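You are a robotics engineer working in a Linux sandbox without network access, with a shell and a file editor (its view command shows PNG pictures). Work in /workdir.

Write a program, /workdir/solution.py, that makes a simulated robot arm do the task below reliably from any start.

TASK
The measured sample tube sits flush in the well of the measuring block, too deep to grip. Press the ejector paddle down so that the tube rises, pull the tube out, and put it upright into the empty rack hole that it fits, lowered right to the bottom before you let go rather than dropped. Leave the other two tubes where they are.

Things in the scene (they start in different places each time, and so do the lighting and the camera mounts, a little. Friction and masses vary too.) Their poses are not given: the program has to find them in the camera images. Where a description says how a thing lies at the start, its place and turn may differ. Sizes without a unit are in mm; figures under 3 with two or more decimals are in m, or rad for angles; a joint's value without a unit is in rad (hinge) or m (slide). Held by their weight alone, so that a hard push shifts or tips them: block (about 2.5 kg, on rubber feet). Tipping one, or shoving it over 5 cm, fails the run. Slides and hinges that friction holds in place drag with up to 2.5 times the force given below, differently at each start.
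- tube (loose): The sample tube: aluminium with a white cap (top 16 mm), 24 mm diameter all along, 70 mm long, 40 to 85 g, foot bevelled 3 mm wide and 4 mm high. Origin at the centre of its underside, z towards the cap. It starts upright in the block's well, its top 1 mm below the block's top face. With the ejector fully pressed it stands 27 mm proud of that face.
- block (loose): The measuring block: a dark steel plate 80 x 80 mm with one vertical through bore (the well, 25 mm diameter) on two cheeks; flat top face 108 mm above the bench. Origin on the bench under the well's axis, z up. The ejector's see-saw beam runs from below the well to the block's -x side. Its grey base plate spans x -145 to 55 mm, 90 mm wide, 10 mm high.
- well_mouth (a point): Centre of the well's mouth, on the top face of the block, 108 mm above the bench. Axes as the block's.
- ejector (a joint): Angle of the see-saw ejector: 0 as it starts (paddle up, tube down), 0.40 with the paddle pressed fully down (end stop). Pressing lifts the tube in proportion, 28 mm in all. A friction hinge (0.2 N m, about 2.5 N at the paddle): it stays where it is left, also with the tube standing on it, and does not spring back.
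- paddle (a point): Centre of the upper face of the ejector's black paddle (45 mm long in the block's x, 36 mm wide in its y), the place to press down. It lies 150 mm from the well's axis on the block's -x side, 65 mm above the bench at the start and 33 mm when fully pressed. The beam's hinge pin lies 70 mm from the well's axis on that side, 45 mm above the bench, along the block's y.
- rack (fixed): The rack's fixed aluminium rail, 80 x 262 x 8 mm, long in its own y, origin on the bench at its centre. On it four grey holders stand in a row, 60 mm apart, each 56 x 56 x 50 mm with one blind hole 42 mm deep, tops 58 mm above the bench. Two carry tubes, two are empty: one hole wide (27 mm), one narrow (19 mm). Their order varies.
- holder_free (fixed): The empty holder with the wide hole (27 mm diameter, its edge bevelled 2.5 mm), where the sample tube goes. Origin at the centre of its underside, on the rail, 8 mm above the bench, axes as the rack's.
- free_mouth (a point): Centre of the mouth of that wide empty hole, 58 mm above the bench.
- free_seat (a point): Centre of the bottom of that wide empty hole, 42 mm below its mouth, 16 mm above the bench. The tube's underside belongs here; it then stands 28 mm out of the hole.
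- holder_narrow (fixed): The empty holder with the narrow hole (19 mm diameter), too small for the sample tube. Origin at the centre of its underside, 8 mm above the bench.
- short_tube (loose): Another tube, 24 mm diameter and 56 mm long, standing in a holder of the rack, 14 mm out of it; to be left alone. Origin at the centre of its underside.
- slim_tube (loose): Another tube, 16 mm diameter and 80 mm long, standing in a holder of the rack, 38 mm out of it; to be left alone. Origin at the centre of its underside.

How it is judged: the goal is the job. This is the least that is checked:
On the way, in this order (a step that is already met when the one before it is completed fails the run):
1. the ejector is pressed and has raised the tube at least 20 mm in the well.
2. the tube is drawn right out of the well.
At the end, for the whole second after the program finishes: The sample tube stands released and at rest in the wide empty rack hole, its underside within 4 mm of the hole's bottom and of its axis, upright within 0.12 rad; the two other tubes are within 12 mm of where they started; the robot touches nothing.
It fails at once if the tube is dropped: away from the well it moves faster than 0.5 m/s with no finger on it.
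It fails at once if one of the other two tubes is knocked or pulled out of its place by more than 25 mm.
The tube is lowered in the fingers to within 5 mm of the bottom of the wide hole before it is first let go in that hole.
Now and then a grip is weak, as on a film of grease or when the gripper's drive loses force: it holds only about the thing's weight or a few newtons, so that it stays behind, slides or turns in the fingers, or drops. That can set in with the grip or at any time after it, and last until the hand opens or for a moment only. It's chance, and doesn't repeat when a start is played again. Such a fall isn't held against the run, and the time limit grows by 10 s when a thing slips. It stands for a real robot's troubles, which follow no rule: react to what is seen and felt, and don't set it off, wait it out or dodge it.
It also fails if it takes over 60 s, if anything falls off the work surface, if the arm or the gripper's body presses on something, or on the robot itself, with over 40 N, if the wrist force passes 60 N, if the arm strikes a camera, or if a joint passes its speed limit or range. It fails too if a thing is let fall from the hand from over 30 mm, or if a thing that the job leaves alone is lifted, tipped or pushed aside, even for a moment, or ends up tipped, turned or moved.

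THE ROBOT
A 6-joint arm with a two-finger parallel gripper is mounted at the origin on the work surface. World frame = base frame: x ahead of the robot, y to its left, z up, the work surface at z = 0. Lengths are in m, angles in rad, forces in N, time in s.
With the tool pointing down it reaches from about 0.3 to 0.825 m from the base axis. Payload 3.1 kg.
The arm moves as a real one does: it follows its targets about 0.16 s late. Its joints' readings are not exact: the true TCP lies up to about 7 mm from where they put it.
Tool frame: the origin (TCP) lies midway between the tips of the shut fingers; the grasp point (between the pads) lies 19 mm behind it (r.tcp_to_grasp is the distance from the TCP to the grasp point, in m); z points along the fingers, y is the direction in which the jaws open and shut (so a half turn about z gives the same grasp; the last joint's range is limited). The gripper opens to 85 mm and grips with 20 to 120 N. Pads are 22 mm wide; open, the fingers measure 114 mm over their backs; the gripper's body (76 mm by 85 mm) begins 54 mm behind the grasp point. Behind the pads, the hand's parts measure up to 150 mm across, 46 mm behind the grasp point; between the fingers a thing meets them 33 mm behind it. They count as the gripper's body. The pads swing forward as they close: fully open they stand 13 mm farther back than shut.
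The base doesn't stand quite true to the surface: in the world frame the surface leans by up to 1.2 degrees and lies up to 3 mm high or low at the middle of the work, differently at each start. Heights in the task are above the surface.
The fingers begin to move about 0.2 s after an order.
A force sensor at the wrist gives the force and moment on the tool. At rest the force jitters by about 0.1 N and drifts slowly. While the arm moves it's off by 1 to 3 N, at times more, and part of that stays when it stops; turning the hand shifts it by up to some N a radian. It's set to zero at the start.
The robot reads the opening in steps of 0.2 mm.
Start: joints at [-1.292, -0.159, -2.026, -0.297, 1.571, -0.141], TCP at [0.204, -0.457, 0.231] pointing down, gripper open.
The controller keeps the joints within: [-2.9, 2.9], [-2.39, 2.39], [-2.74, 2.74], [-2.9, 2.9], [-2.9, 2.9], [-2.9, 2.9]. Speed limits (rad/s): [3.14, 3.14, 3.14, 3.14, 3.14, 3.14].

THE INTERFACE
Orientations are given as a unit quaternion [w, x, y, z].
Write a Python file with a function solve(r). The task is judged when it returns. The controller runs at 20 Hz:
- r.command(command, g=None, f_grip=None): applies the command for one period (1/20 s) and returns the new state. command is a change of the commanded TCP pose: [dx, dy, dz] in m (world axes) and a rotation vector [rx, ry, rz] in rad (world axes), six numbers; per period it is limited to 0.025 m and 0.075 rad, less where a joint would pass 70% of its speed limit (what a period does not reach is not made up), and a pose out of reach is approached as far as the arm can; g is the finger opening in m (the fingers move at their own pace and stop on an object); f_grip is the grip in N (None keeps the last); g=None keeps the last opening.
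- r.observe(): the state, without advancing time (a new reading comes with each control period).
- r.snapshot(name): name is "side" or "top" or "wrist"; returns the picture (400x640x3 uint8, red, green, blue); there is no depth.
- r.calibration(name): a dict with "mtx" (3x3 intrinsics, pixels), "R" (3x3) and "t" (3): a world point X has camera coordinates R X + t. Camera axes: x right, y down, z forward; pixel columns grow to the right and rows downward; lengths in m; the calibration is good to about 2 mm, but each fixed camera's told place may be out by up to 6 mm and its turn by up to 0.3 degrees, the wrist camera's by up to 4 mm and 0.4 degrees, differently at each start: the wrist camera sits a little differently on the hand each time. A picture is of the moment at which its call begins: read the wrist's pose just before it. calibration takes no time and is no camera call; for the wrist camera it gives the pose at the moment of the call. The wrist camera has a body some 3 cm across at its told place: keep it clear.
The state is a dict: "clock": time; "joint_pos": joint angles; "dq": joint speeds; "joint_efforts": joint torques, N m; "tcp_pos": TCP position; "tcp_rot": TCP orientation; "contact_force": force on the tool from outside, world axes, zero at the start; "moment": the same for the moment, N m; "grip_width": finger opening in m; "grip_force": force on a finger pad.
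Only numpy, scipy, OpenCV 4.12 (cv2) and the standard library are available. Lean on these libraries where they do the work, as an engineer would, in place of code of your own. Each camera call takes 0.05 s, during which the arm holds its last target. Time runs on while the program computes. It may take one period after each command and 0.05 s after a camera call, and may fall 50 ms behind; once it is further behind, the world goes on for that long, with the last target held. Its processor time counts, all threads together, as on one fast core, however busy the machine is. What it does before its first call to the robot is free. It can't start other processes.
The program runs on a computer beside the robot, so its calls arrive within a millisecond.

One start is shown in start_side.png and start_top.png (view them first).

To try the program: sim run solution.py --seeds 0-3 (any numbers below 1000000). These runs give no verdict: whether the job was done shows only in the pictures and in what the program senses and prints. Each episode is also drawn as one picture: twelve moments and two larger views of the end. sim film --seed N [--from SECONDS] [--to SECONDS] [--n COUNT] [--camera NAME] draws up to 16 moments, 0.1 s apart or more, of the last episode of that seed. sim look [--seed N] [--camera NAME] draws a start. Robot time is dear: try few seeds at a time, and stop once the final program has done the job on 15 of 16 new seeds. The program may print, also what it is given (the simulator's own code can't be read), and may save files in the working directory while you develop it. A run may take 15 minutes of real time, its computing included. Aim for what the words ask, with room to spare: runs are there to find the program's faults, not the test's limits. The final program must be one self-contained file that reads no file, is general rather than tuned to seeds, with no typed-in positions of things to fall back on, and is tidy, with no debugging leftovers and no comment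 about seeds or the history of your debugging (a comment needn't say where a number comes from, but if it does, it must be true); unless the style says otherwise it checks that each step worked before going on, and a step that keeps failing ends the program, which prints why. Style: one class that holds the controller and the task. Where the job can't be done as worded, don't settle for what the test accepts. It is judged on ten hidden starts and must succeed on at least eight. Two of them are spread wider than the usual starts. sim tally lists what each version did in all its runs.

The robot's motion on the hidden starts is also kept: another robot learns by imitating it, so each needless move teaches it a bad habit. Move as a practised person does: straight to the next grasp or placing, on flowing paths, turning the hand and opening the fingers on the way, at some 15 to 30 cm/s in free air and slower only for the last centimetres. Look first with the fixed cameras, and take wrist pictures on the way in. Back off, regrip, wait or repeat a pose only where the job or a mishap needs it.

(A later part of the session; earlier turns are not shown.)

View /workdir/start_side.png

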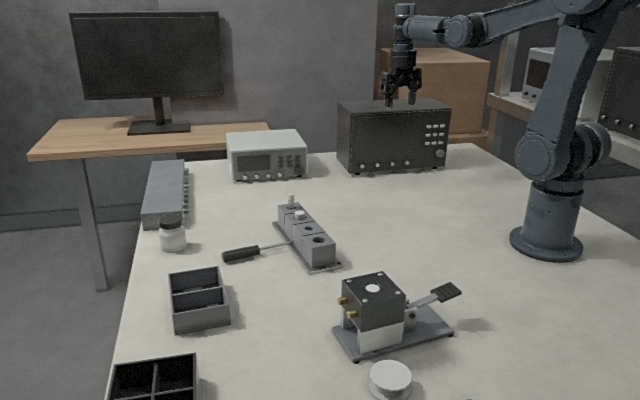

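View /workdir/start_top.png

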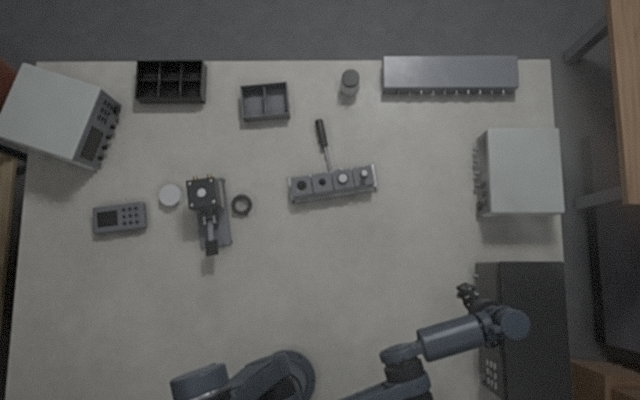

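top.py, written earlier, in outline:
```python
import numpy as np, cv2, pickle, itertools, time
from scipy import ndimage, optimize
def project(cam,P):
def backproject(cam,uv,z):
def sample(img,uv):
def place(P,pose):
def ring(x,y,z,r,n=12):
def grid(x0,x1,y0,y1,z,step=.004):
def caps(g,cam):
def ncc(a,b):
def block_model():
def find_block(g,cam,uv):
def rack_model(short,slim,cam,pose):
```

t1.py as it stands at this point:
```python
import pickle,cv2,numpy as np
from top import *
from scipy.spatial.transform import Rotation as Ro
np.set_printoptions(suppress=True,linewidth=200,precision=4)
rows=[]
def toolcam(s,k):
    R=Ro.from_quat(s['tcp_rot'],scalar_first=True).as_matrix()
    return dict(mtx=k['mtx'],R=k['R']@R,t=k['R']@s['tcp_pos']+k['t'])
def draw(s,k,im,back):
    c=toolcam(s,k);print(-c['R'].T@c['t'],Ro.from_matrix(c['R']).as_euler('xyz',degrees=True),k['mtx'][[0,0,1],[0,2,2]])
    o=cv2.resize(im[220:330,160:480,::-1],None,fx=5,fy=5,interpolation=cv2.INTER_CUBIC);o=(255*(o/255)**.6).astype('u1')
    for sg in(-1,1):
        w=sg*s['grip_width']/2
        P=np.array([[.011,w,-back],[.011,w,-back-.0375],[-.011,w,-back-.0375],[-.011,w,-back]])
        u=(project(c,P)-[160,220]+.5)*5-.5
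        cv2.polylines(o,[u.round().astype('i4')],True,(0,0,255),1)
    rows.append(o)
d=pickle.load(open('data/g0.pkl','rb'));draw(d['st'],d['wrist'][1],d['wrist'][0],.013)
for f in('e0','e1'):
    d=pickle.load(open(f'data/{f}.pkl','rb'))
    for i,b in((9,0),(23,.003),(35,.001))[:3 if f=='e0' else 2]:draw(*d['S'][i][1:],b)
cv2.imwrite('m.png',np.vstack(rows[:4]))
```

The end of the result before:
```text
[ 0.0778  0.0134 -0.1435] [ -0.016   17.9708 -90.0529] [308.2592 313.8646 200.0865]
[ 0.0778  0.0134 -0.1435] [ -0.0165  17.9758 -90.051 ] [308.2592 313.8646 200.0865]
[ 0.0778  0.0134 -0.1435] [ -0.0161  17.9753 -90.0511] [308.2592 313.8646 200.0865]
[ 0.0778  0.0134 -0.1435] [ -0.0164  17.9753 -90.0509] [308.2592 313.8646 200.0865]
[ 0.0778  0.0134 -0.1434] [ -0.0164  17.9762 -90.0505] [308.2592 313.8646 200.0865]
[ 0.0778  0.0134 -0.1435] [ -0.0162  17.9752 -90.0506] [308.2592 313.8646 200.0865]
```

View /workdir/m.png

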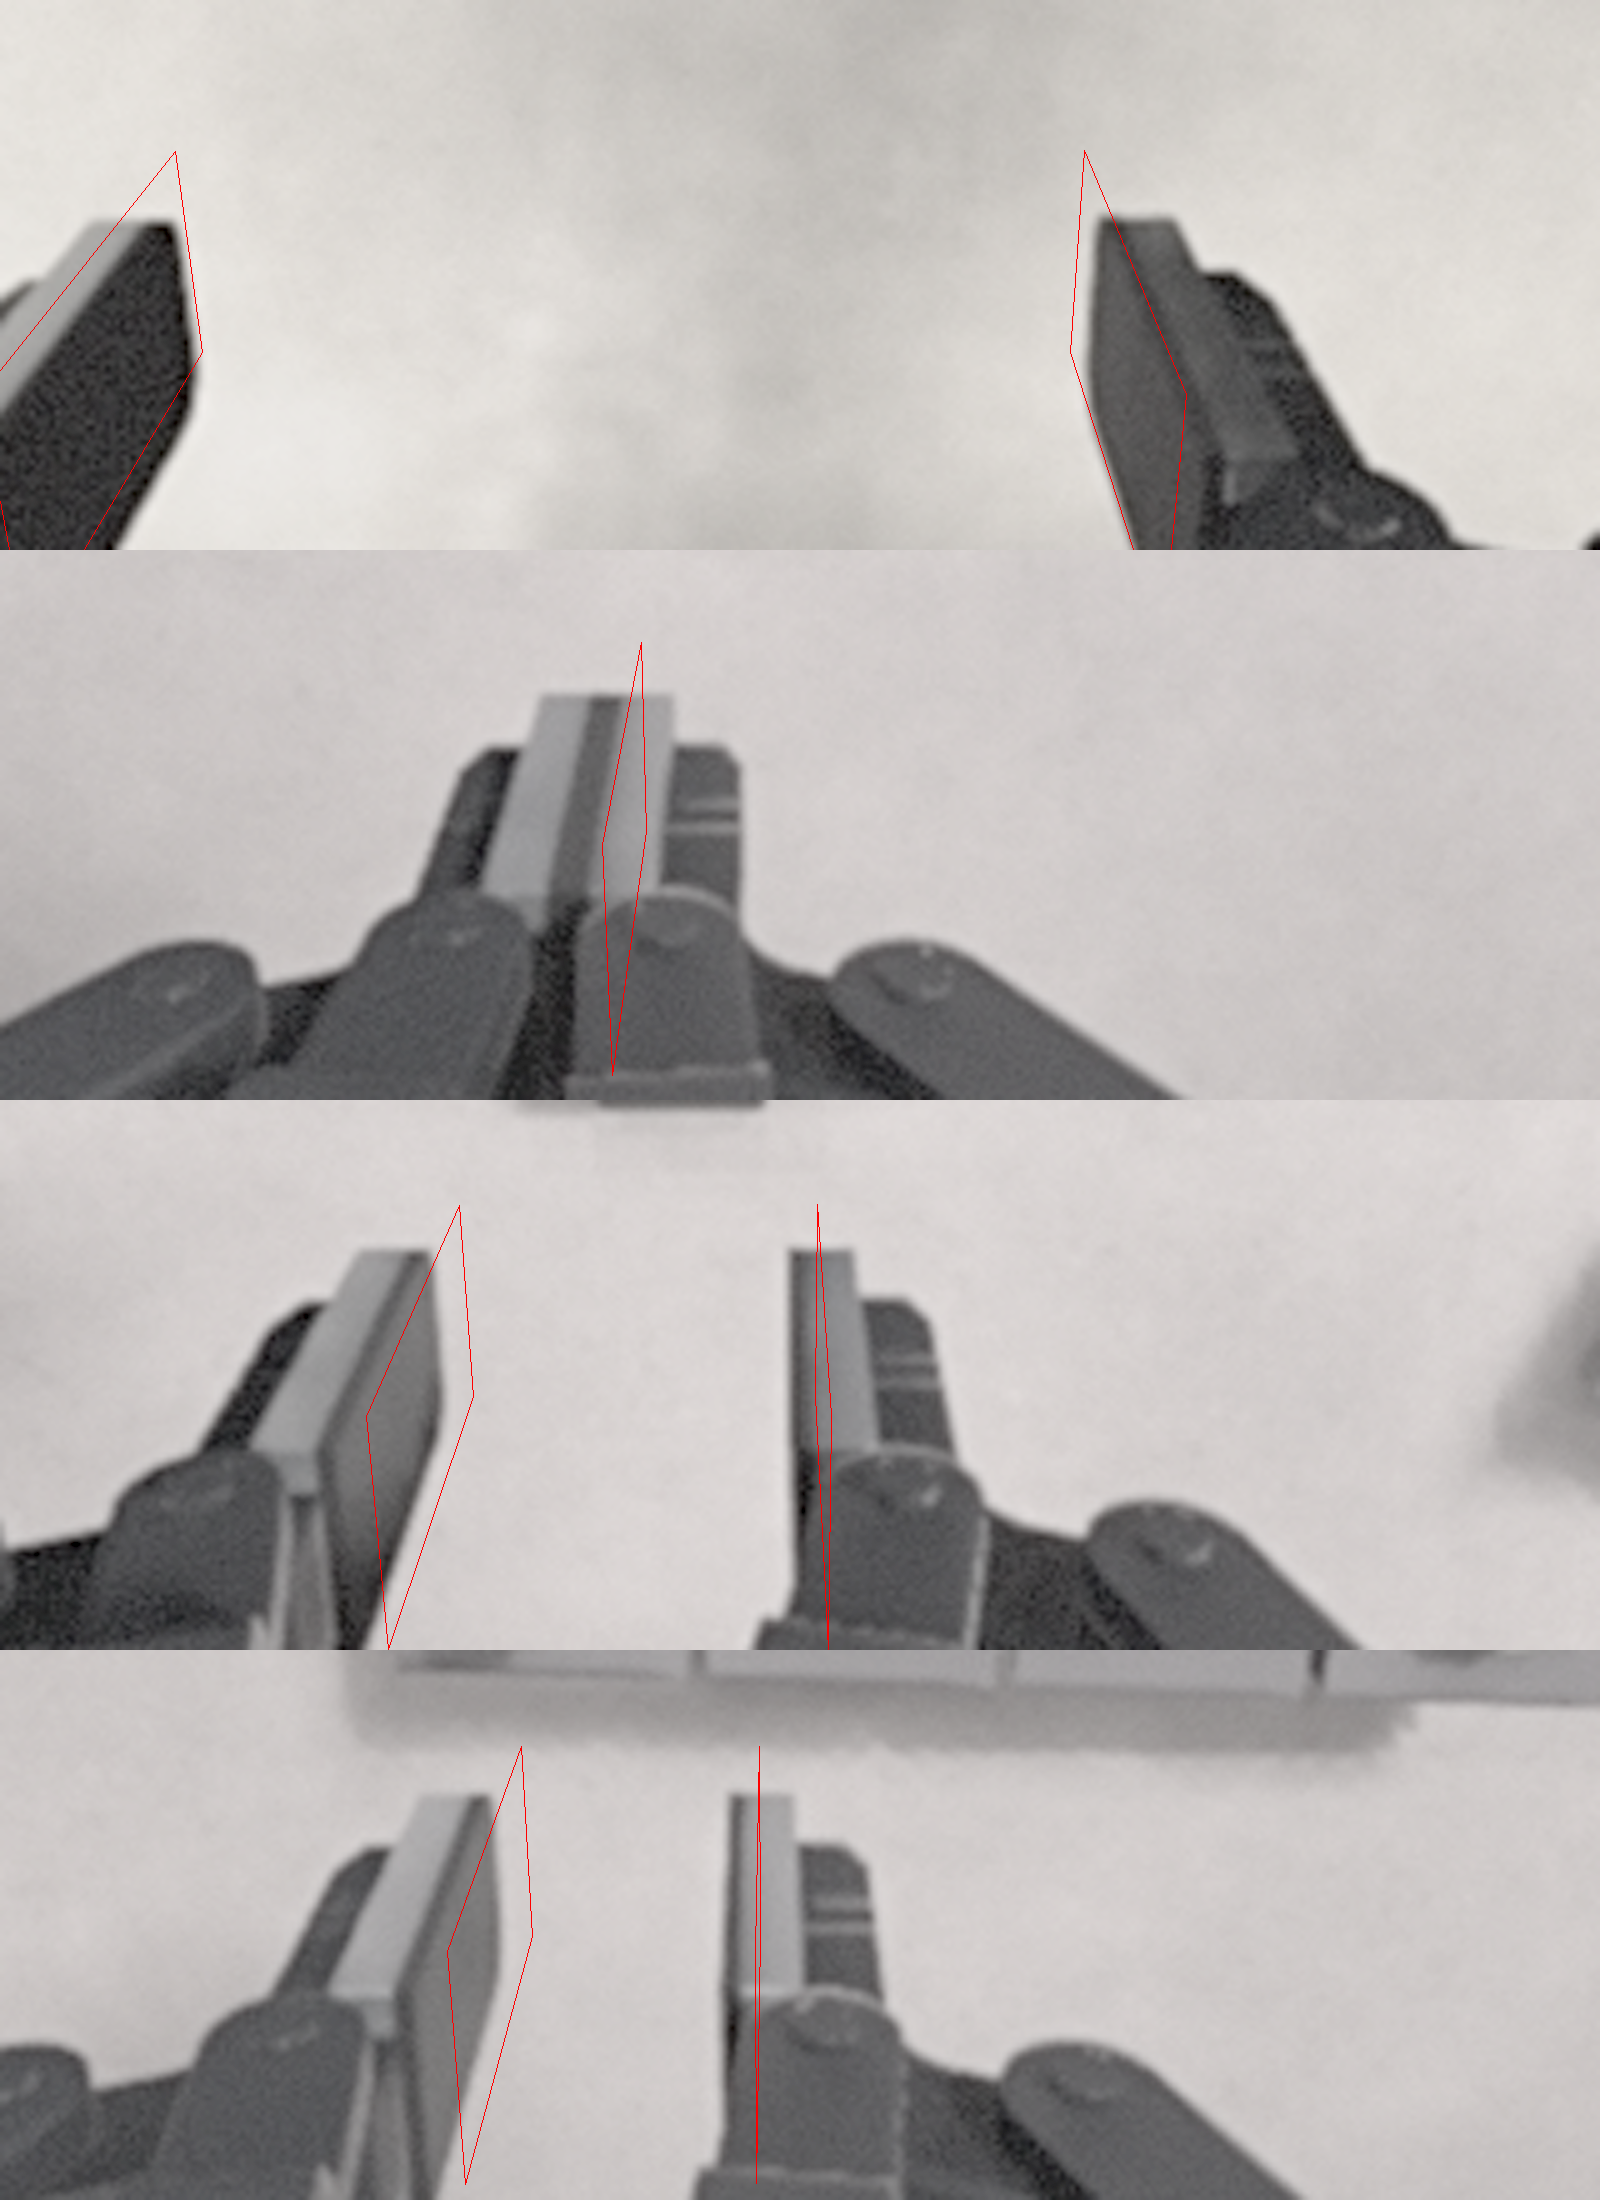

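```bash
cd /workdir; for s in $(seq 0 39); do p=$(sim look --seed $s --camera wrist | cut -d' ' -f2); mv $p looks/wrist_$s.png; done
cat > edges.py <<'E'
from top import *
from scipy.spatial.transform import Rotation as Ro
def loggrey(im): return np.log(cv2.cvtColor(im,cv2.COLOR_RGB2GRAY).astype('f4')+20)
def line(a,b,out,pol,step=.002):
    a,b=np.array(a,float),np.array(b,float);n=max(2,int(np.linalg.norm(b-a)/step))
    P=a+(b-a)*((np.arange(n)+.5)/n)[:,None]
    return np.c_[P,np.tile((b-a)/np.linalg.norm(b-a),(n,1)),np.tile(out,(n,1)),np.full(n,pol)]
def circle(c,r,pol,n=36,arc=(0,2*np.pi)):
    a=arc[0]+(np.arange(n)+.5)/n*(arc[1]-arc[0]);o=np.c_[np.cos(a),np.sin(a),0*a]
    return np.c_[c+r*o,-o[:,1],o[:,0],0*a,o,np.full(n,pol)]
def rect(x0,x1,y0,y1,z,pol,step=.003):
    return np.vstack([line((x0,y0,z),(x1,y0,z),(0,-1,0),pol,step),line((x0,y1,z),(x1,y1,z),(0,1,0),pol,step),line((x0,y0,z),(x0,y1,z),(-1,0,0),pol,step),line((x1,y0,z),(x1,y1,z),(1,0,0),pol,step)])
def outline(cam,E,pose):
    uv=project(cam,place(E[:,:3],pose))
    t=project(cam,place(E[:,:3]+1e-4*E[:,3:6],pose))-uv
    o=project(cam,place(E[:,:3]+1e-4*E[:,6:9],pose))-uv
    n=t[:,::-1]*[1,-1];n*=(np.sign((n*o).sum(1))/np.linalg.norm(n,axis=1))[:,None]
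    return uv,n
def slope(g,uv,n,pol):
    d=sample(g,uv+n)-sample(g,uv-n)
    return np.where(pol==0,abs(d),d*pol)
def search(g,cam,E,pose,reach,step):
    uv,n=outline(cam,E,pose)
    s=np.arange(-reach,reach+1e-6,step);D=np.array([(x,y,0,0) for x in s for y in s])
    U=project(cam,place(E[:,:3],pose)[None]+D[:,None,:3])
    gs=cv2.GaussianBlur(g,(0,0),1.5);gx=cv2.Sobel(gs,-1,1,0)/2;gy=cv2.Sobel(gs,-1,0,1)/2
    u=np.clip(U[...,0].round().astype(int),0,639);v=np.clip(U[...,1].round().astype(int),0,399)
    d=gx[v,u]*n[:,0]+gy[v,u]*n[:,1];d=np.where(E[:,9]==0,abs(d),d*E[:,9])
    sc=np.tanh(d/.15).mean(1)
    return pose+D[sc.argmax()],sc.max()
def fit(g,cam,E,pose,sigma,reaches=(5,3,2)):
    prior=pose.copy();pose=pose.copy();sigma=np.array(sigma)
    for reach in reaches:
        uv,n=outline(cam,E,pose)
        s=np.arange(-reach-1,reach+1.01,.5)
        prof=sample(g,uv[:,None]+s[None,:,None]*n[:,None]);prof=np.exp(prof)
        d=(prof[:,4:]-prof[:,:-4])/prof.mean(1,keepdims=True);s=s[2:-2]
        d=np.where(E[:,9:]==0,abs(d),d*E[:,9:])
        k=d.argmax(1);i=np.arange(len(k));kk=np.clip(k,1,len(s)-2)
        a,b,c=d[i,kk-1],d[i,kk],d[i,kk+1]
        ok=(k==kk)&(b>.06)&(uv>3).all(1)&(uv<[636,396]).all(1)
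        off=s[kk]+.25*(a-c)/np.minimum(a-2*b+c,-1e-6)
        tgt=uv+off[:,None]*n
        for _ in range(4):
            u0=project(cam,place(E[:,:3],pose));res=((tgt-u0)*n).sum(1)
            J=np.stack([((project(cam,place(E[:,:3],pose+1e-5*e))-u0)*n).sum(1)/1e-5 for e in np.eye(4)],1)
            w=ok/(1+(res/(.25*reach))**2)
            H=J.T@(J*w[:,None])+np.diag(1/sigma**2)
            pose+=np.linalg.solve(H,J.T@(w*res)+(prior-pose)/sigma**2)
    return pose,np.mean(ok&(abs(res)<1)),(tgt,ok,res)
def toolcam(s,k):
    R=Ro.from_quat(s['tcp_rot'],scalar_first=True).as_matrix()
    return dict(mtx=k['mtx'],R=k['R']@R,t=k['R']@s['tcp_pos']+k['t'])
def pads(w,back):
    E=[]
    for s in(-1,1):
        y=s*w/2;z=-back
        E+=[line((.011,y+s*.001,z),(.011,y+s*.006,z),(0,0,1),1,.0005),line((.009,y,z),(-.009,y,z),(0,-s,0),1,.0015),line((-.011,y,z-.004),(-.011,y,z-.028),(0,-s,0),1,.0015)]
    return np.vstack(E)
def show(im,cam,E,pose,box=None,f=3):
    u=project(cam,place(E[:,:3],pose));c=u.mean(0).round().astype(int)
    w,h=box or (200,130)
    o=cv2.getRectSubPix(im[...,::-1].copy(),(w+1,h+1),(float(np.clip(c[0],0,639)),float(np.clip(c[1],0,399))));o=cv2.resize(o,None,fx=f,fy=f,interpolation=cv2.INTER_CUBIC)
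    for p in ((u-c+[w/2,h/2]+.5)*f-.5).round().astype(int):cv2.circle(o,tuple(p),1,(0,0,255),-1)
    return o
E
cat > t2.py <<'E'
from edges import *
np.set_printoptions(suppress=True,linewidth=200,precision=2)
d=pickle.load(open('data/g0.pkl','rb'));cam=toolcam(d['st'],d['wrist'][1]);E=pads(.0853,.013);A=[];O=[]
for s in range(40):
    im=cv2.imread(f'looks/wrist_{s}.png')[...,::-1].copy();g=loggrey(im)
    p,sc=search(g,cam,E,np.zeros(4),.012,.001);p,q,(t,ok,res)=fit(g,cam,E,p,[.01,.01,.01,.01])
    print(s,p*1e3,round(sc,2),round(q,2),res[ok].std().round(2));A.append(p);O.append(show(im,cam,E,p,(240,90),4))
print(np.mean(A,0)*1e3,np.std(A,0)*1e3)
cv2.imwrite('m.png',np.vstack([np.hstack(O[i:i+2]) for i in(0,2,4)]))
E
python t2.py
```

View /workdir/m.png

```text
0 [-3.85  0.33 -5.87 -2.94] 0.84 0.65 0.84
1 [-2.82 -3.   -5.82  0.42] 0.9 0.65 1.13
2 [-5.85  0.36 -2.    5.11] 0.94 0.74 0.57
3 [-1.45 -0.87 -6.27 -0.99] 0.75 0.64 1.0
4 [-1.22 -0.19  0.57 15.98] 0.94 0.64 0.67
5 [ 0.96 -0.06 -2.73  3.94] 0.93 0.62 0.86
6 [-11.45  -5.55   9.6    1.75] 0.65 0.5 0.16
7 [-2.06 -1.42 -3.58 15.43] 0.84 0.67 0.94
8 [-3.47 -1.27 -3.85  6.32] 0.85 0.62 1.16
9 [-2.37  1.32 -4.21  2.99] 0.89 0.51 1.06
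10 [-3.69 -2.4  -1.76 16.77] 0.91 0.71 0.72
11 [-5.87  1.2  -1.73  3.04] 0.93 0.58 0.61
12 [ 0.12 -0.94 -7.8   1.6 ] 0.69 0.6 0.73
13 [-1.8   1.52 -6.13  3.7 ] 0.83 0.51 1.14
14 [-3.33  0.83 -3.8  18.67] 0.84 0.67 0.75
15 [-10.02 -10.56   9.38   1.57] 0.62 0.5 0.15
16 [-3.44 -0.58 -5.35 21.91] 0.67 0.72 0.93
17 [ 1.29 -1.3  -8.01  5.88] 0.64 0.65 0.74
18 [-2.91  0.17 -4.58  4.17] 0.65 0.75 0.17
19 [-2.81 -2.17 -4.21  6.91] 0.88 0.5 1.13
20 [-1.64 -0.69 -5.82  0.06] 0.77 0.62 1.33
21 [-1.41  0.13 -3.7  -0.22] 0.82 0.58 0.72
22 [-3.51  0.16 -1.18 16.23] 0.92 0.67 0.7
23 [-1.56 -0.06 -5.15  3.51] 0.6 0.74 0.17
24 [ 1.23 -3.23 -1.34 15.46] 0.96 0.67 0.67
25 [-3.27 -2.51 -3.73 15.65] 0.9 0.72 0.7
26 [-5.63 -0.76 -4.15  4.34] 0.82 0.6 0.68
27 [-3.    2.03 -0.66  0.5 ] 0.94 0.54 0.71
28 [-1.07 -1.81 -1.05  1.53] 0.95 0.61 0.6
29 [-3.36  0.56 -5.89 15.58] 0.77 0.69 0.91
30 [-3.62 -0.25 -3.81 -0.38] 0.96 0.68 1.12
31 [-1.03  2.56 -2.38  7.18] 0.95 0.58 0.77
32 [-0.38 -0.93 -7.93  4.78] 0.74 0.64 0.95
33 [ 1.69 -0.36 -2.32 18.69] 0.92 0.58 0.97
34 [-5.19 -1.61 -3.3   1.07] 0.91 0.61 0.6
35 [-4.37 -0.16 -2.03 -4.01] 0.94 0.64 1.09
36 [-1.89  0.95 -0.55 13.95] 0.95 0.67 1.03
37 [-3.84 -1.16 -0.27  2.11] 0.93 0.71 1.12
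38 [-3.03  0.12 -6.67  3.72] 0.8 0.65 0.93
39 [-1.23  1.11 -2.66  0.83] 0.94 0.47 1.01
[-2.8  -0.76 -3.07  6.32] [2.6  2.19 3.6  6.92]
```

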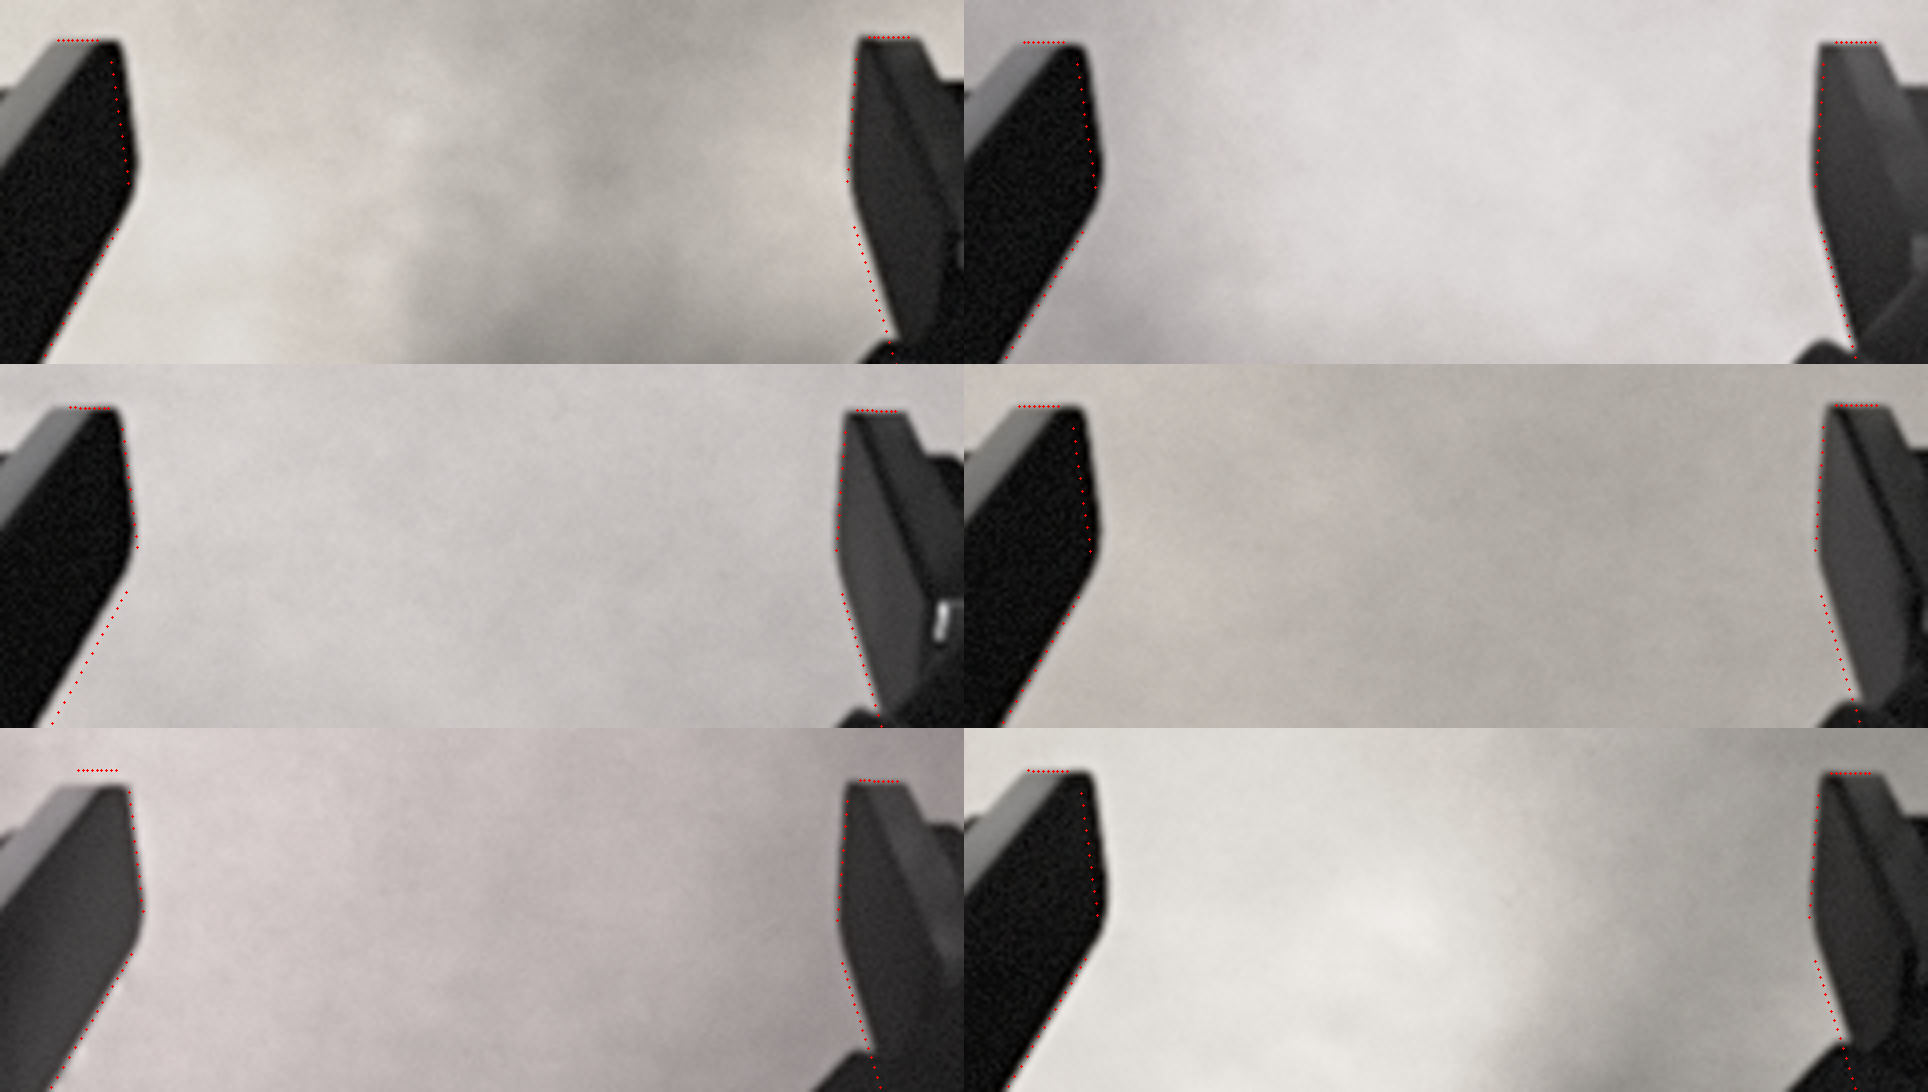

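```bash
cd /workdir; cat > t2.py <<'E'
from edges import *
np.set_printoptions(suppress=True,linewidth=200,precision=2)
d=pickle.load(open('data/g0.pkl','rb'));cam=toolcam(d['st'],d['wrist'][1])
def pads(w,back,h,h2):
    E=[]
    for s in(-1,1):
        y=s*w/2;z=-back
        E+=[line((h,y+s*.0015,z),(h,y+s*.0055,z),(0,0,1),1,.0004),line((.008,y,z),(-.006,y,z),(0,-s,0),1,.001),line((-h2,y,z-.004),(-h2,y,z-.02),(0,-s,0),1,.0015)]
    return np.vstack(E)
IM=[cv2.imread(f'looks/wrist_{s}.png')[...,::-1].copy() for s in range(40)];G=[loggrey(i) for i in IM]
m=np.array([.0853,.019,.011,.011])
for it in range(8):
    E=pads(*m);A=[];O=[];T=[];Q=[]
    for im,g in zip(IM,G):
        p,sc=search(g,cam,E,np.zeros(4),.008,.001);p,q,(t,ok,res)=fit(g,cam,E,p,[.01,.01,.01,.01],(8,5,3,2))
        A.append(p);O.append(show(im,cam,E,p,(240,90),4));T.append((t,ok));Q.append(q)
    print(m*1e3,np.mean(A,0)*1e3,np.std(A,0)*1e3,np.mean(Q),min(Q))
    t=np.array([np.mean([a[i] for a,ok in T if ok[i]],0) for i in range(len(E))]);n=outline(cam,E,np.zeros(4))[1]
    def f(x):
        e=pads(x[0],x[1],x[2],x[2]);return ((project(cam,e[:,:3])-t)*n).sum(1) if len(e)==len(t) else 1/0
    E0=E
    x=optimize.least_squares(f,m[:3],x_scale=1e-3,diff_step=1e-3);m=np.r_[x.x,x.x[2]];print(x.fun.std())
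print(np.array(A)*1e3)
cv2.imwrite('m.png',np.vstack([np.hstack(O[i:i+2]) for i in(0,2,4)]))
E
sed -i 's/int(np.linalg.norm(b-a)\/step)/round(np.linalg.norm(b-a)\/step)/' edges.py; python t2.py
cat > t3.py <<'E'
from edges import *
np.set_printoptions(suppress=True,linewidth=200,precision=1)
PL=np.vstack([rect(-.04,.04,-.04,.04,.108,1)]+[circle((a*.031,b*.031,.109),.004,-1,10) for a in(-1,1) for b in(-1,1)])
CAP=circle((0,0,.135),.012,-1,36)
def paddle(ang):
    E=rect(-.0225,.0225,-.018,.018,0,1);R=Ro.from_euler('y',ang).as_matrix()
    for k in(0,3,6):E[:,k:k+3]=E[:,k:k+3]@R.T
    E[:,:3]+=[-.15,0,.065];return E
O=[]
for f in('e0','e1'):
  d=pickle.load(open(f'data/{f}.pkl','rb'));print(f,d['b']*1e3)
  rp,a,b,w=d['rack']
  RK=np.vstack([rect(-.028,.028,y-.028,y+.028,.058,0,.004) for y in SL]+[circle((0,SL[w],.058),.016,0),circle((0,SL[6-a-b-w],.058),.0095,1)])
  for i,(t,s,k,im) in enumerate(d['S']):
    g=loggrey(im);t0=time.process_time()
    if t=='b' or (t=='a' and i>8):E=paddle(.2);p=d['b']
    elif t[0]=='d' and i>23:E=PL;p=d['b']
    elif t[0]=='f' or (t=='e' and i>32):E=RK;p=rp
    else: continue
    p,sc=search(g,k,E,p,.021,.0015);p,q,(tg,ok,res)=fit(g,k,E,p,[.02,.02,.01,.05])
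    print(i,t,s['tcp_pos']*1e3,p*1e3,round(sc,2),round(q,2),res[ok].std().round(2),round(time.process_time()-t0,3),end=' ')
    if E is PL:
        p2,q,_=fit(g,k,CAP,p,[.002,.002,.002,.001]);print((p2-p)*1e3,q,end='');E=np.vstack([E,CAP])
    print()
    if i in(11,25,28,35,38,40):O.append(show(im,k,E,p,(200,140),3))
cv2.imwrite('m2.png',np.vstack([np.hstack(O[i:i+3]) for i in(0,3,6,9)]))
E
python t3.py
```

View /workdir/m2.png

```text
[85.3 19.  11.  11. ] [-3.61 -0.48  3.66  0.73] [1.82 1.51 1.66 3.3 ] 0.685 0.6571428571428571
e0 [631.1  76.1   0.  330.3]
9 a [443.7 -49.5 210.5] [637.6  82.5   6.4 334.4] 0.95 0.93 0.49 0.012 
10 a [473.8  -2.8 210.7] [637.3  83.3   3.3 335.8] 0.97 0.87 0.4 0.011 
11 a [490.4  20.9 210.1] [636.4  83.7   1.4 340.7] 0.98 0.91 0.45 0.011 
12 b [494.3  24.5 209.7] [636.5  83.    0.3 335.8] 0.99 0.91 0.52 0.012 
13 b [495.3  24.5 192.3] [636.9  82.4   1.6 333. ] 0.98 0.87 0.13 0.013 
14 b [495.5  24.5 160.3] [636.8  82.2   1.8 332.8] 0.99 0.93 0.13 0.01 
15 b [495.4  24.5 125.5] [636.8  82.    2.3 333. ] 0.99 0.93 0.16 0.01 
16 b [495.   24.5  99.6] [636.7  82.4   2.7 336.8] 0.74 0.74 0.42 0.01 
24 d [553.4  46.  186.3] [638.8  82.5   4.1 336.7] 0.75 0.74 0.6 0.021 [ 1.   0.2 -1.3  0. ] 0.8611111111111112
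25 d [595.6  59.9 185.6] [638.7  82.2   3.8 337.3] 0.86 0.76 0.62 0.017 [ 1.5  0.4 -1.   0. ] 1.0
26 d [625.5  70.4 183.6] [639.   82.    3.7 336. ] 0.83 0.78 0.56 0.017 [ 0.8  0.3 -1.8  0. ] 0.9444444444444444
27 d [634.   73.6 181. ] [639.   82.    3.8 340.2] 0.8 0.76 0.58 0.018 [ 0.6  0.3 -1.8  0. ] 0.9166666666666666
28 d [636.7  73.4 170. ] [638.9  81.9   3.4 337.9] 0.82 0.72 0.53 0.017 [ 0.6  0.3 -1.7  0. ] 0.9166666666666666
29 d0 [635.3  73.3 153.5] [638.9  81.8   3.6 337. ] 0.72 0.7 0.53 0.017 [ 0.5  0.3 -2.1  0. ] 0.9166666666666666
33 e [ 564.6 -135.1  181.6] [ 503.6 -333.9    7.7  -40.3] 0.78 0.65 0.73 0.04 
34 e [ 534.1 -211.8  187.4] [ 503.6 -334.3    8.5  -46. ] 0.74 0.56 0.78 0.028 
35 e [ 513.3 -274.8  200.7] [ 503.7 -334.7    8.4  -42.6] 0.76 0.69 0.76 0.026 
36 f [ 500.8 -310.1  201.2] [ 503.2 -334.6    8.3  -43.6] 0.79 0.67 0.77 0.026 
37 f [ 502.4 -311.4  186.5] [ 503.1 -334.8    8.1  -42.8] 0.78 0.68 0.78 0.027 
38 f [ 502.1 -311.   159. ] [ 502.8 -334.8    8.1  -45.9] 0.74 0.64 0.85 0.025 
39 f [ 501.8 -310.6  136. ] [ 499.7 -334.2   -0.1  -62.3] 0.69 0.46 0.91 0.03 
40 f0 [ 501.6 -310.4  128.5] [ 499.8 -334.     0.3  -61.4] 0.69 0.4 0.96 0.028 
e1 [602.  173.1   0.  -89.7]
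9 a [412.   83.  211.2] [605.3 177.4  11.9 -80. ] 0.99 0.91 0.65 0.011 
10 a [434.5 146.3 209.3] [605.4 179.1   9.1 -75.2] 0.99 0.91 0.34 0.008 
11 a [450.8 179.2 209.8] [605.  179.4   6.9 -73.3] 1.0 0.93 0.37 0.008 
12 b [455.4 183.5 209.1] [604.9 179.6   6.5 -71.8] 0.99 0.93 0.28 0.008 
13 b [457.  183.8 192.4] [605.  178.8   7.7 -76.4] 0.99 0.93 0.31 0.008 
14 b [457.2 183.9 160.3] [605.  179.    8.1 -74.2] 0.99 0.93 0.16 0.008 
15 b [457.2 183.9 125.5] [605.  178.6   7.5 -76.3] 0.88 0.76 0.35 0.007 
16 b [456.7 183.8  99.6] [605.1 178.3   8.2 -77.5] 0.78 0.65 0.49 0.008 
24 d [518.2 178.  186.3] [608.9 177.6  10.6 -84.7] 0.83 0.81 0.62 0.014 [ 1.  -0.2 -1.3  0. ] 1.0
25 d [562.5 173.3 185.2] [608.7 177.1  10.7 -82.5] 0.74 0.81 0.61 0.016 [ 1.1 -0.1 -1.5  0. ] 0.9722222222222222
26 d [594.5 170.1 183.7] [608.7 176.8  10.5 -81.5] 0.72 0.78 0.55 0.014 [ 0.5  0.2 -2.1 -0. ] 1.0
27 d [603.4 169.2 181. ] [608.8 176.6  10.7 -83. ] 0.66 0.72 0.57 0.016 [ 0.3  0.2 -2.1 -0. ] 1.0
28 d [605.9 170.1 169.9] [608.8 176.5  11.  -80.7] 0.55 0.76 0.62 0.015 [ 0.2  0.1 -2.3 -0. ] 0.9722222222222222
29 d0 [604.5 170.2 153.5] [602.4 176.1   1.2 -83.2] 0.44 0.36 0.7 0.014 [ 3.7  1.7  1.4 -0. ] 0.8888888888888888
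33 e [585.4  27.5 180.3] [ 548.  -179.8    5.7 -254.3] 0.78 0.48 0.86 0.026 
34 e [577.6 -31.8 190.8] [ 548.5 -178.7    8.5 -251.5] 0.8 0.68 0.78 0.026 
35 e [569.7 -71.3 195.5] [ 548.2 -178.5    9.  -252.4] 0.78 0.68 0.79 0.024 
36 f [568.2 -96.9 202.2] [ 548.6 -178.2   10.  -254.5] 0.77 0.67 0.87 0.027 
37 f [570.  -97.3 188.5] [ 548.9 -178.3   10.3 -256.2] 0.77 0.7 0.73 0.026 
38 f [569.5 -97.2 160.1] [ 548.5 -178.5    9.8 -257.8] 0.75 0.64 0.92 0.025 
39 f [569.1 -97.  136.6] [ 548.7 -178.5    9.9 -259.1] 0.72 0.63 0.87 0.027 
40 f0 [568.7 -96.9 128.5] [ 548.7 -178.5    9.9 -259.4] 0.71 0.62 0.87 0.028 
numpy/_core/fromnumeric.py:3860: RuntimeWarning: Mean of empty slice.
  return _methods._mean(a, axis=axis, dtype=dtype,
numpy/_core/_methods.py:144: RuntimeWarning: invalid value encountered in scalar divide
  ret = ret.dtype.type(ret / rcount)
Traceback (most recent call last):
  File "/workdir/t2.py", line 18, in <module>
    t=np.array([np.mean([a[i] for a,ok in T if ok[i]],0) for i in range(len(E))]);n=outline(cam,E,np.zeros(4))[1]
ValueError: setting an array element with a sequence. The requested array has an inhomogeneous shape after 1 dimensions. The detected shape was (70,) + inhomogeneous part.
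```

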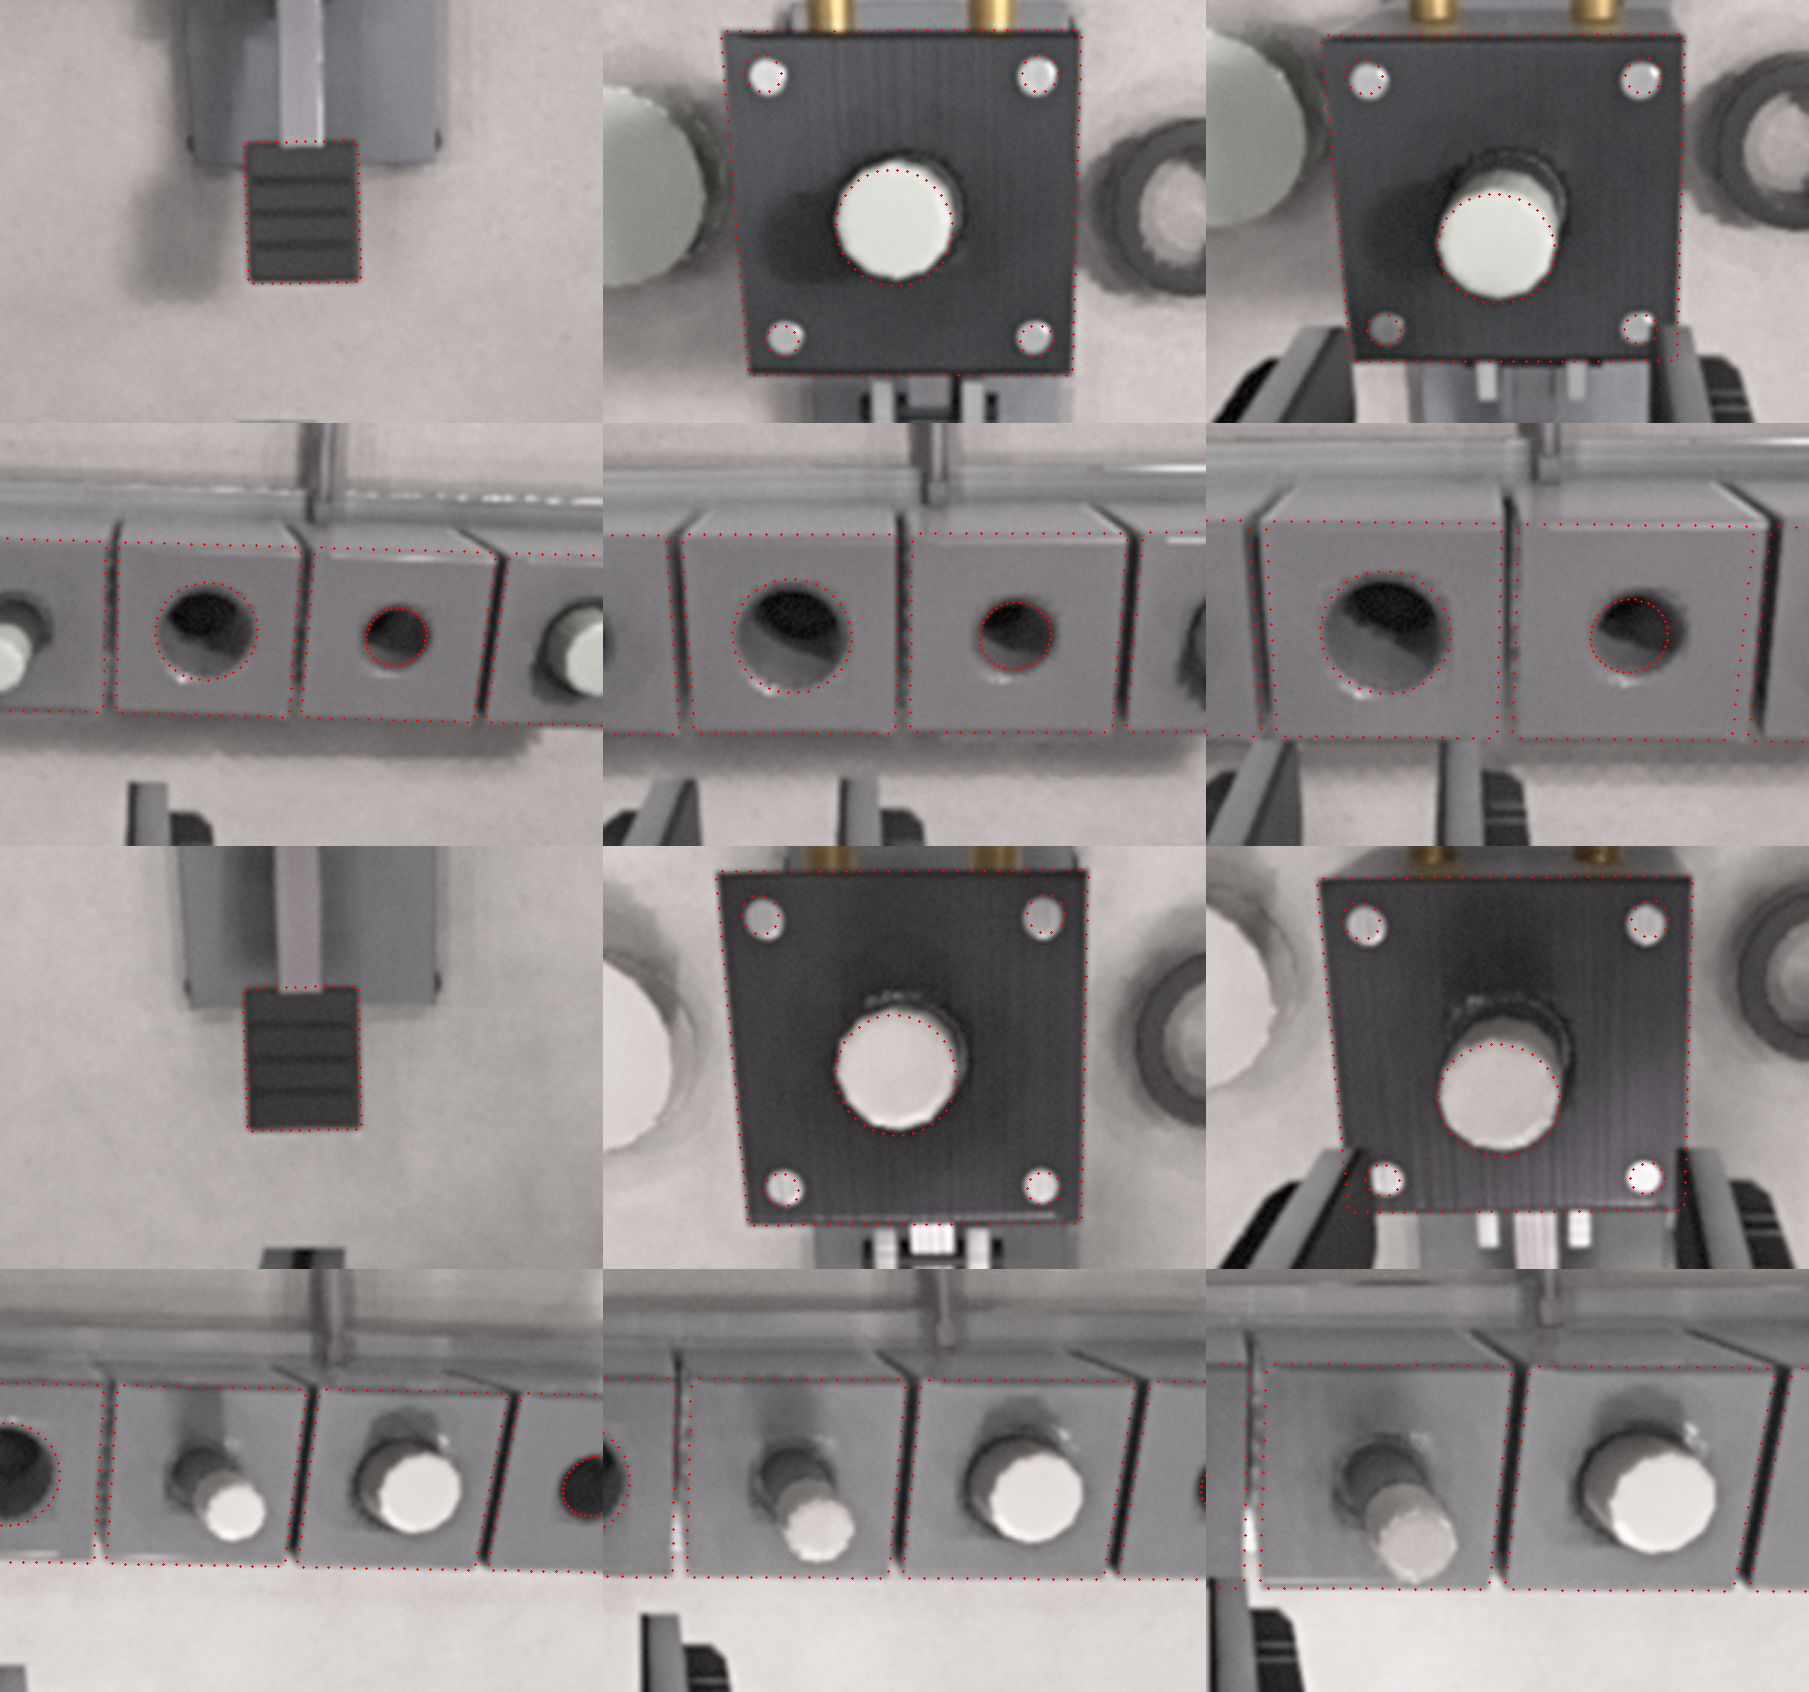

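```bash
cd /workdir; sed -i 's/^m=np.array.*/m=np.array([.0853,.0155,.0095,.0095])/; s/fit(g,cam,E,p,\[.01,.01,.01,.01\],(8,5,3,2))/fit(g,cam,E,p,[.01,.01,.01,.01],(8,8,5) if it<3 else (8,5,3,2))/; s/t=np.array(\[np.mean(\[a\[i\] for a,ok in T if ok\[i\]\],0)/t=np.array([np.mean([a[i] for a,ok in T if ok[i] or not any(o[i] for _,o in T)],0)/' t2.py; python t2.py
cat > t4.py <<'E'
from edges import *
# straightness of the long box edge in wrist pictures
for s in (0,1,2,5):
    g=cv2.GaussianBlur(loggrey(cv2.imread(f'looks/wrist_{s}.png')),(0,0),1)
    us=np.arange(170,630,4);d=np.diff(g[:250,us],axis=0);v=d.argmax(0)
    ok=np.ones(len(us),bool)
    for t in(20,8,3,1.5,1.2):
        c=np.polyfit(us[ok]-400,v[ok],2);ok=abs(np.polyval(c,us-400)-v)<t
    print(c,c[0]*230**2,ok.mean())
E
python t4.py
```

View /workdir/m.png

```text
[85.3 15.5  9.5  9.5] [-2.42 -0.53  0.51  0.35] [1.82 1.51 1.67 3.63] 0.9985714285714286 0.9571428571428572
0.2017268097857083
[82.66 19.23  9.48  9.48] [ 0.01 -0.09  0.03  1.18] [1.76 1.46 1.62 3.59] 0.9982142857142857 0.9428571428571428
0.20826107010208184
[82.65 19.25  9.48  9.48] [ 0.02 -0.09  0.03  1.21] [1.76 1.46 1.61 3.58] 0.9982142857142857 0.9428571428571428
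0.20821929700181138
[82.65 19.25  9.48  9.48] [ 0.02 -0.09  0.03  1.22] [1.76 1.46 1.62 3.53] 0.9992857142857143 0.9714285714285714
0.21237454731856498
[82.65 19.25  9.49  9.49] [ 0.01 -0.09  0.02  1.23] [1.76 1.46 1.62 3.54] 0.9992857142857143 0.9714285714285714
0.21237660704631584
[82.65 19.25  9.49  9.49] [ 0.01 -0.09  0.02  1.23] [1.76 1.46 1.62 3.54] 0.9992857142857143 0.9714285714285714
0.2123651981812509
[82.65 19.25  9.49  9.49] [ 0.01 -0.09  0.02  1.23] [1.76 1.46 1.62 3.54] 0.9992857142857143 0.9714285714285714
0.21236467861520605
[82.65 19.25  9.49  9.49] [ 0.01 -0.09  0.02  1.23] [1.76 1.46 1.62 3.54] 0.9992857142857143 0.9714285714285714
0.21236459673970512
[[-1.52  1.19 -1.15 -3.6 ]
 [-1.05 -2.6  -0.38 -1.75]
 [-2.45  0.53  0.82  5.77]
 [ 0.76  0.07 -1.39 -1.79]
 [ 1.    0.05  3.41 -3.29]
 [ 3.16  0.93  2.08  3.11]
 [ 0.43  1.21 -2.47 -2.21]
 [ 0.4  -1.02 -0.74 -3.12]
 [-0.4  -1.23 -0.44  6.43]
 [ 0.36  1.56 -0.33  1.25]
 [-1.79 -2.34  1.77 -1.81]
 [-2.64  1.17  1.43  4.09]
 [ 1.87 -0.28 -2.11  0.77]
 [ 0.3   1.96 -1.06  2.93]
 [-1.27  0.86 -0.27 -0.48]
 [ 1.03 -3.52 -1.81  0.48]
 [-1.66 -0.61 -1.4   3.82]
 [ 2.87 -0.61 -1.96  6.08]
 [-1.7   0.59 -2.28  5.46]
 [-0.58 -1.85  0.49  7.09]
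 [ 0.62  0.18 -1.1  -1.57]
 [ 1.69  0.16 -0.54  1.61]
 [-1.08  0.5   1.54 -1.11]
 [-0.34  0.36 -2.76  4.46]
 [ 3.34 -2.96  1.73 -2.35]
 [-1.3  -2.46 -0.12 -3.18]
 [-2.42 -0.74 -0.94  5.28]
 [ 0.51  2.29  1.79  1.83]
 [ 2.02 -1.7   2.07  2.2 ]
 [-1.66  0.32 -1.66 -5.15]
 [-1.75  0.07  1.64 -2.08]
 [ 2.45  2.83  0.15  7.11]
 [ 0.92 -0.49 -1.4   4.76]
 [ 4.05  0.18  0.83  6.36]
 [-1.99 -1.54 -0.09  2.37]
 [-2.06  0.76  2.73 -4.44]
 [ 0.71  1.43  2.21 -0.59]
 [-0.74 -1.    2.84  2.18]
 [-1.41  0.67 -0.67  3.84]
 [ 1.86  1.62  0.46 -1.57]]
[-6.49410185e-05  4.53855437e-01  1.20791165e+02] -3.435379879676268 0.7739130434782608
[-5.68246175e-05  4.41185770e-01  1.31116637e+02] -3.0060222666221783 0.8
[-6.03888341e-05  4.58587749e-01  1.26862208e+02] -3.194569324069969 0.8173913043478261
[-6.91578071e-05  4.62260556e-01  1.14765714e+02] -3.6584479970547488 0.7565217391304347
```

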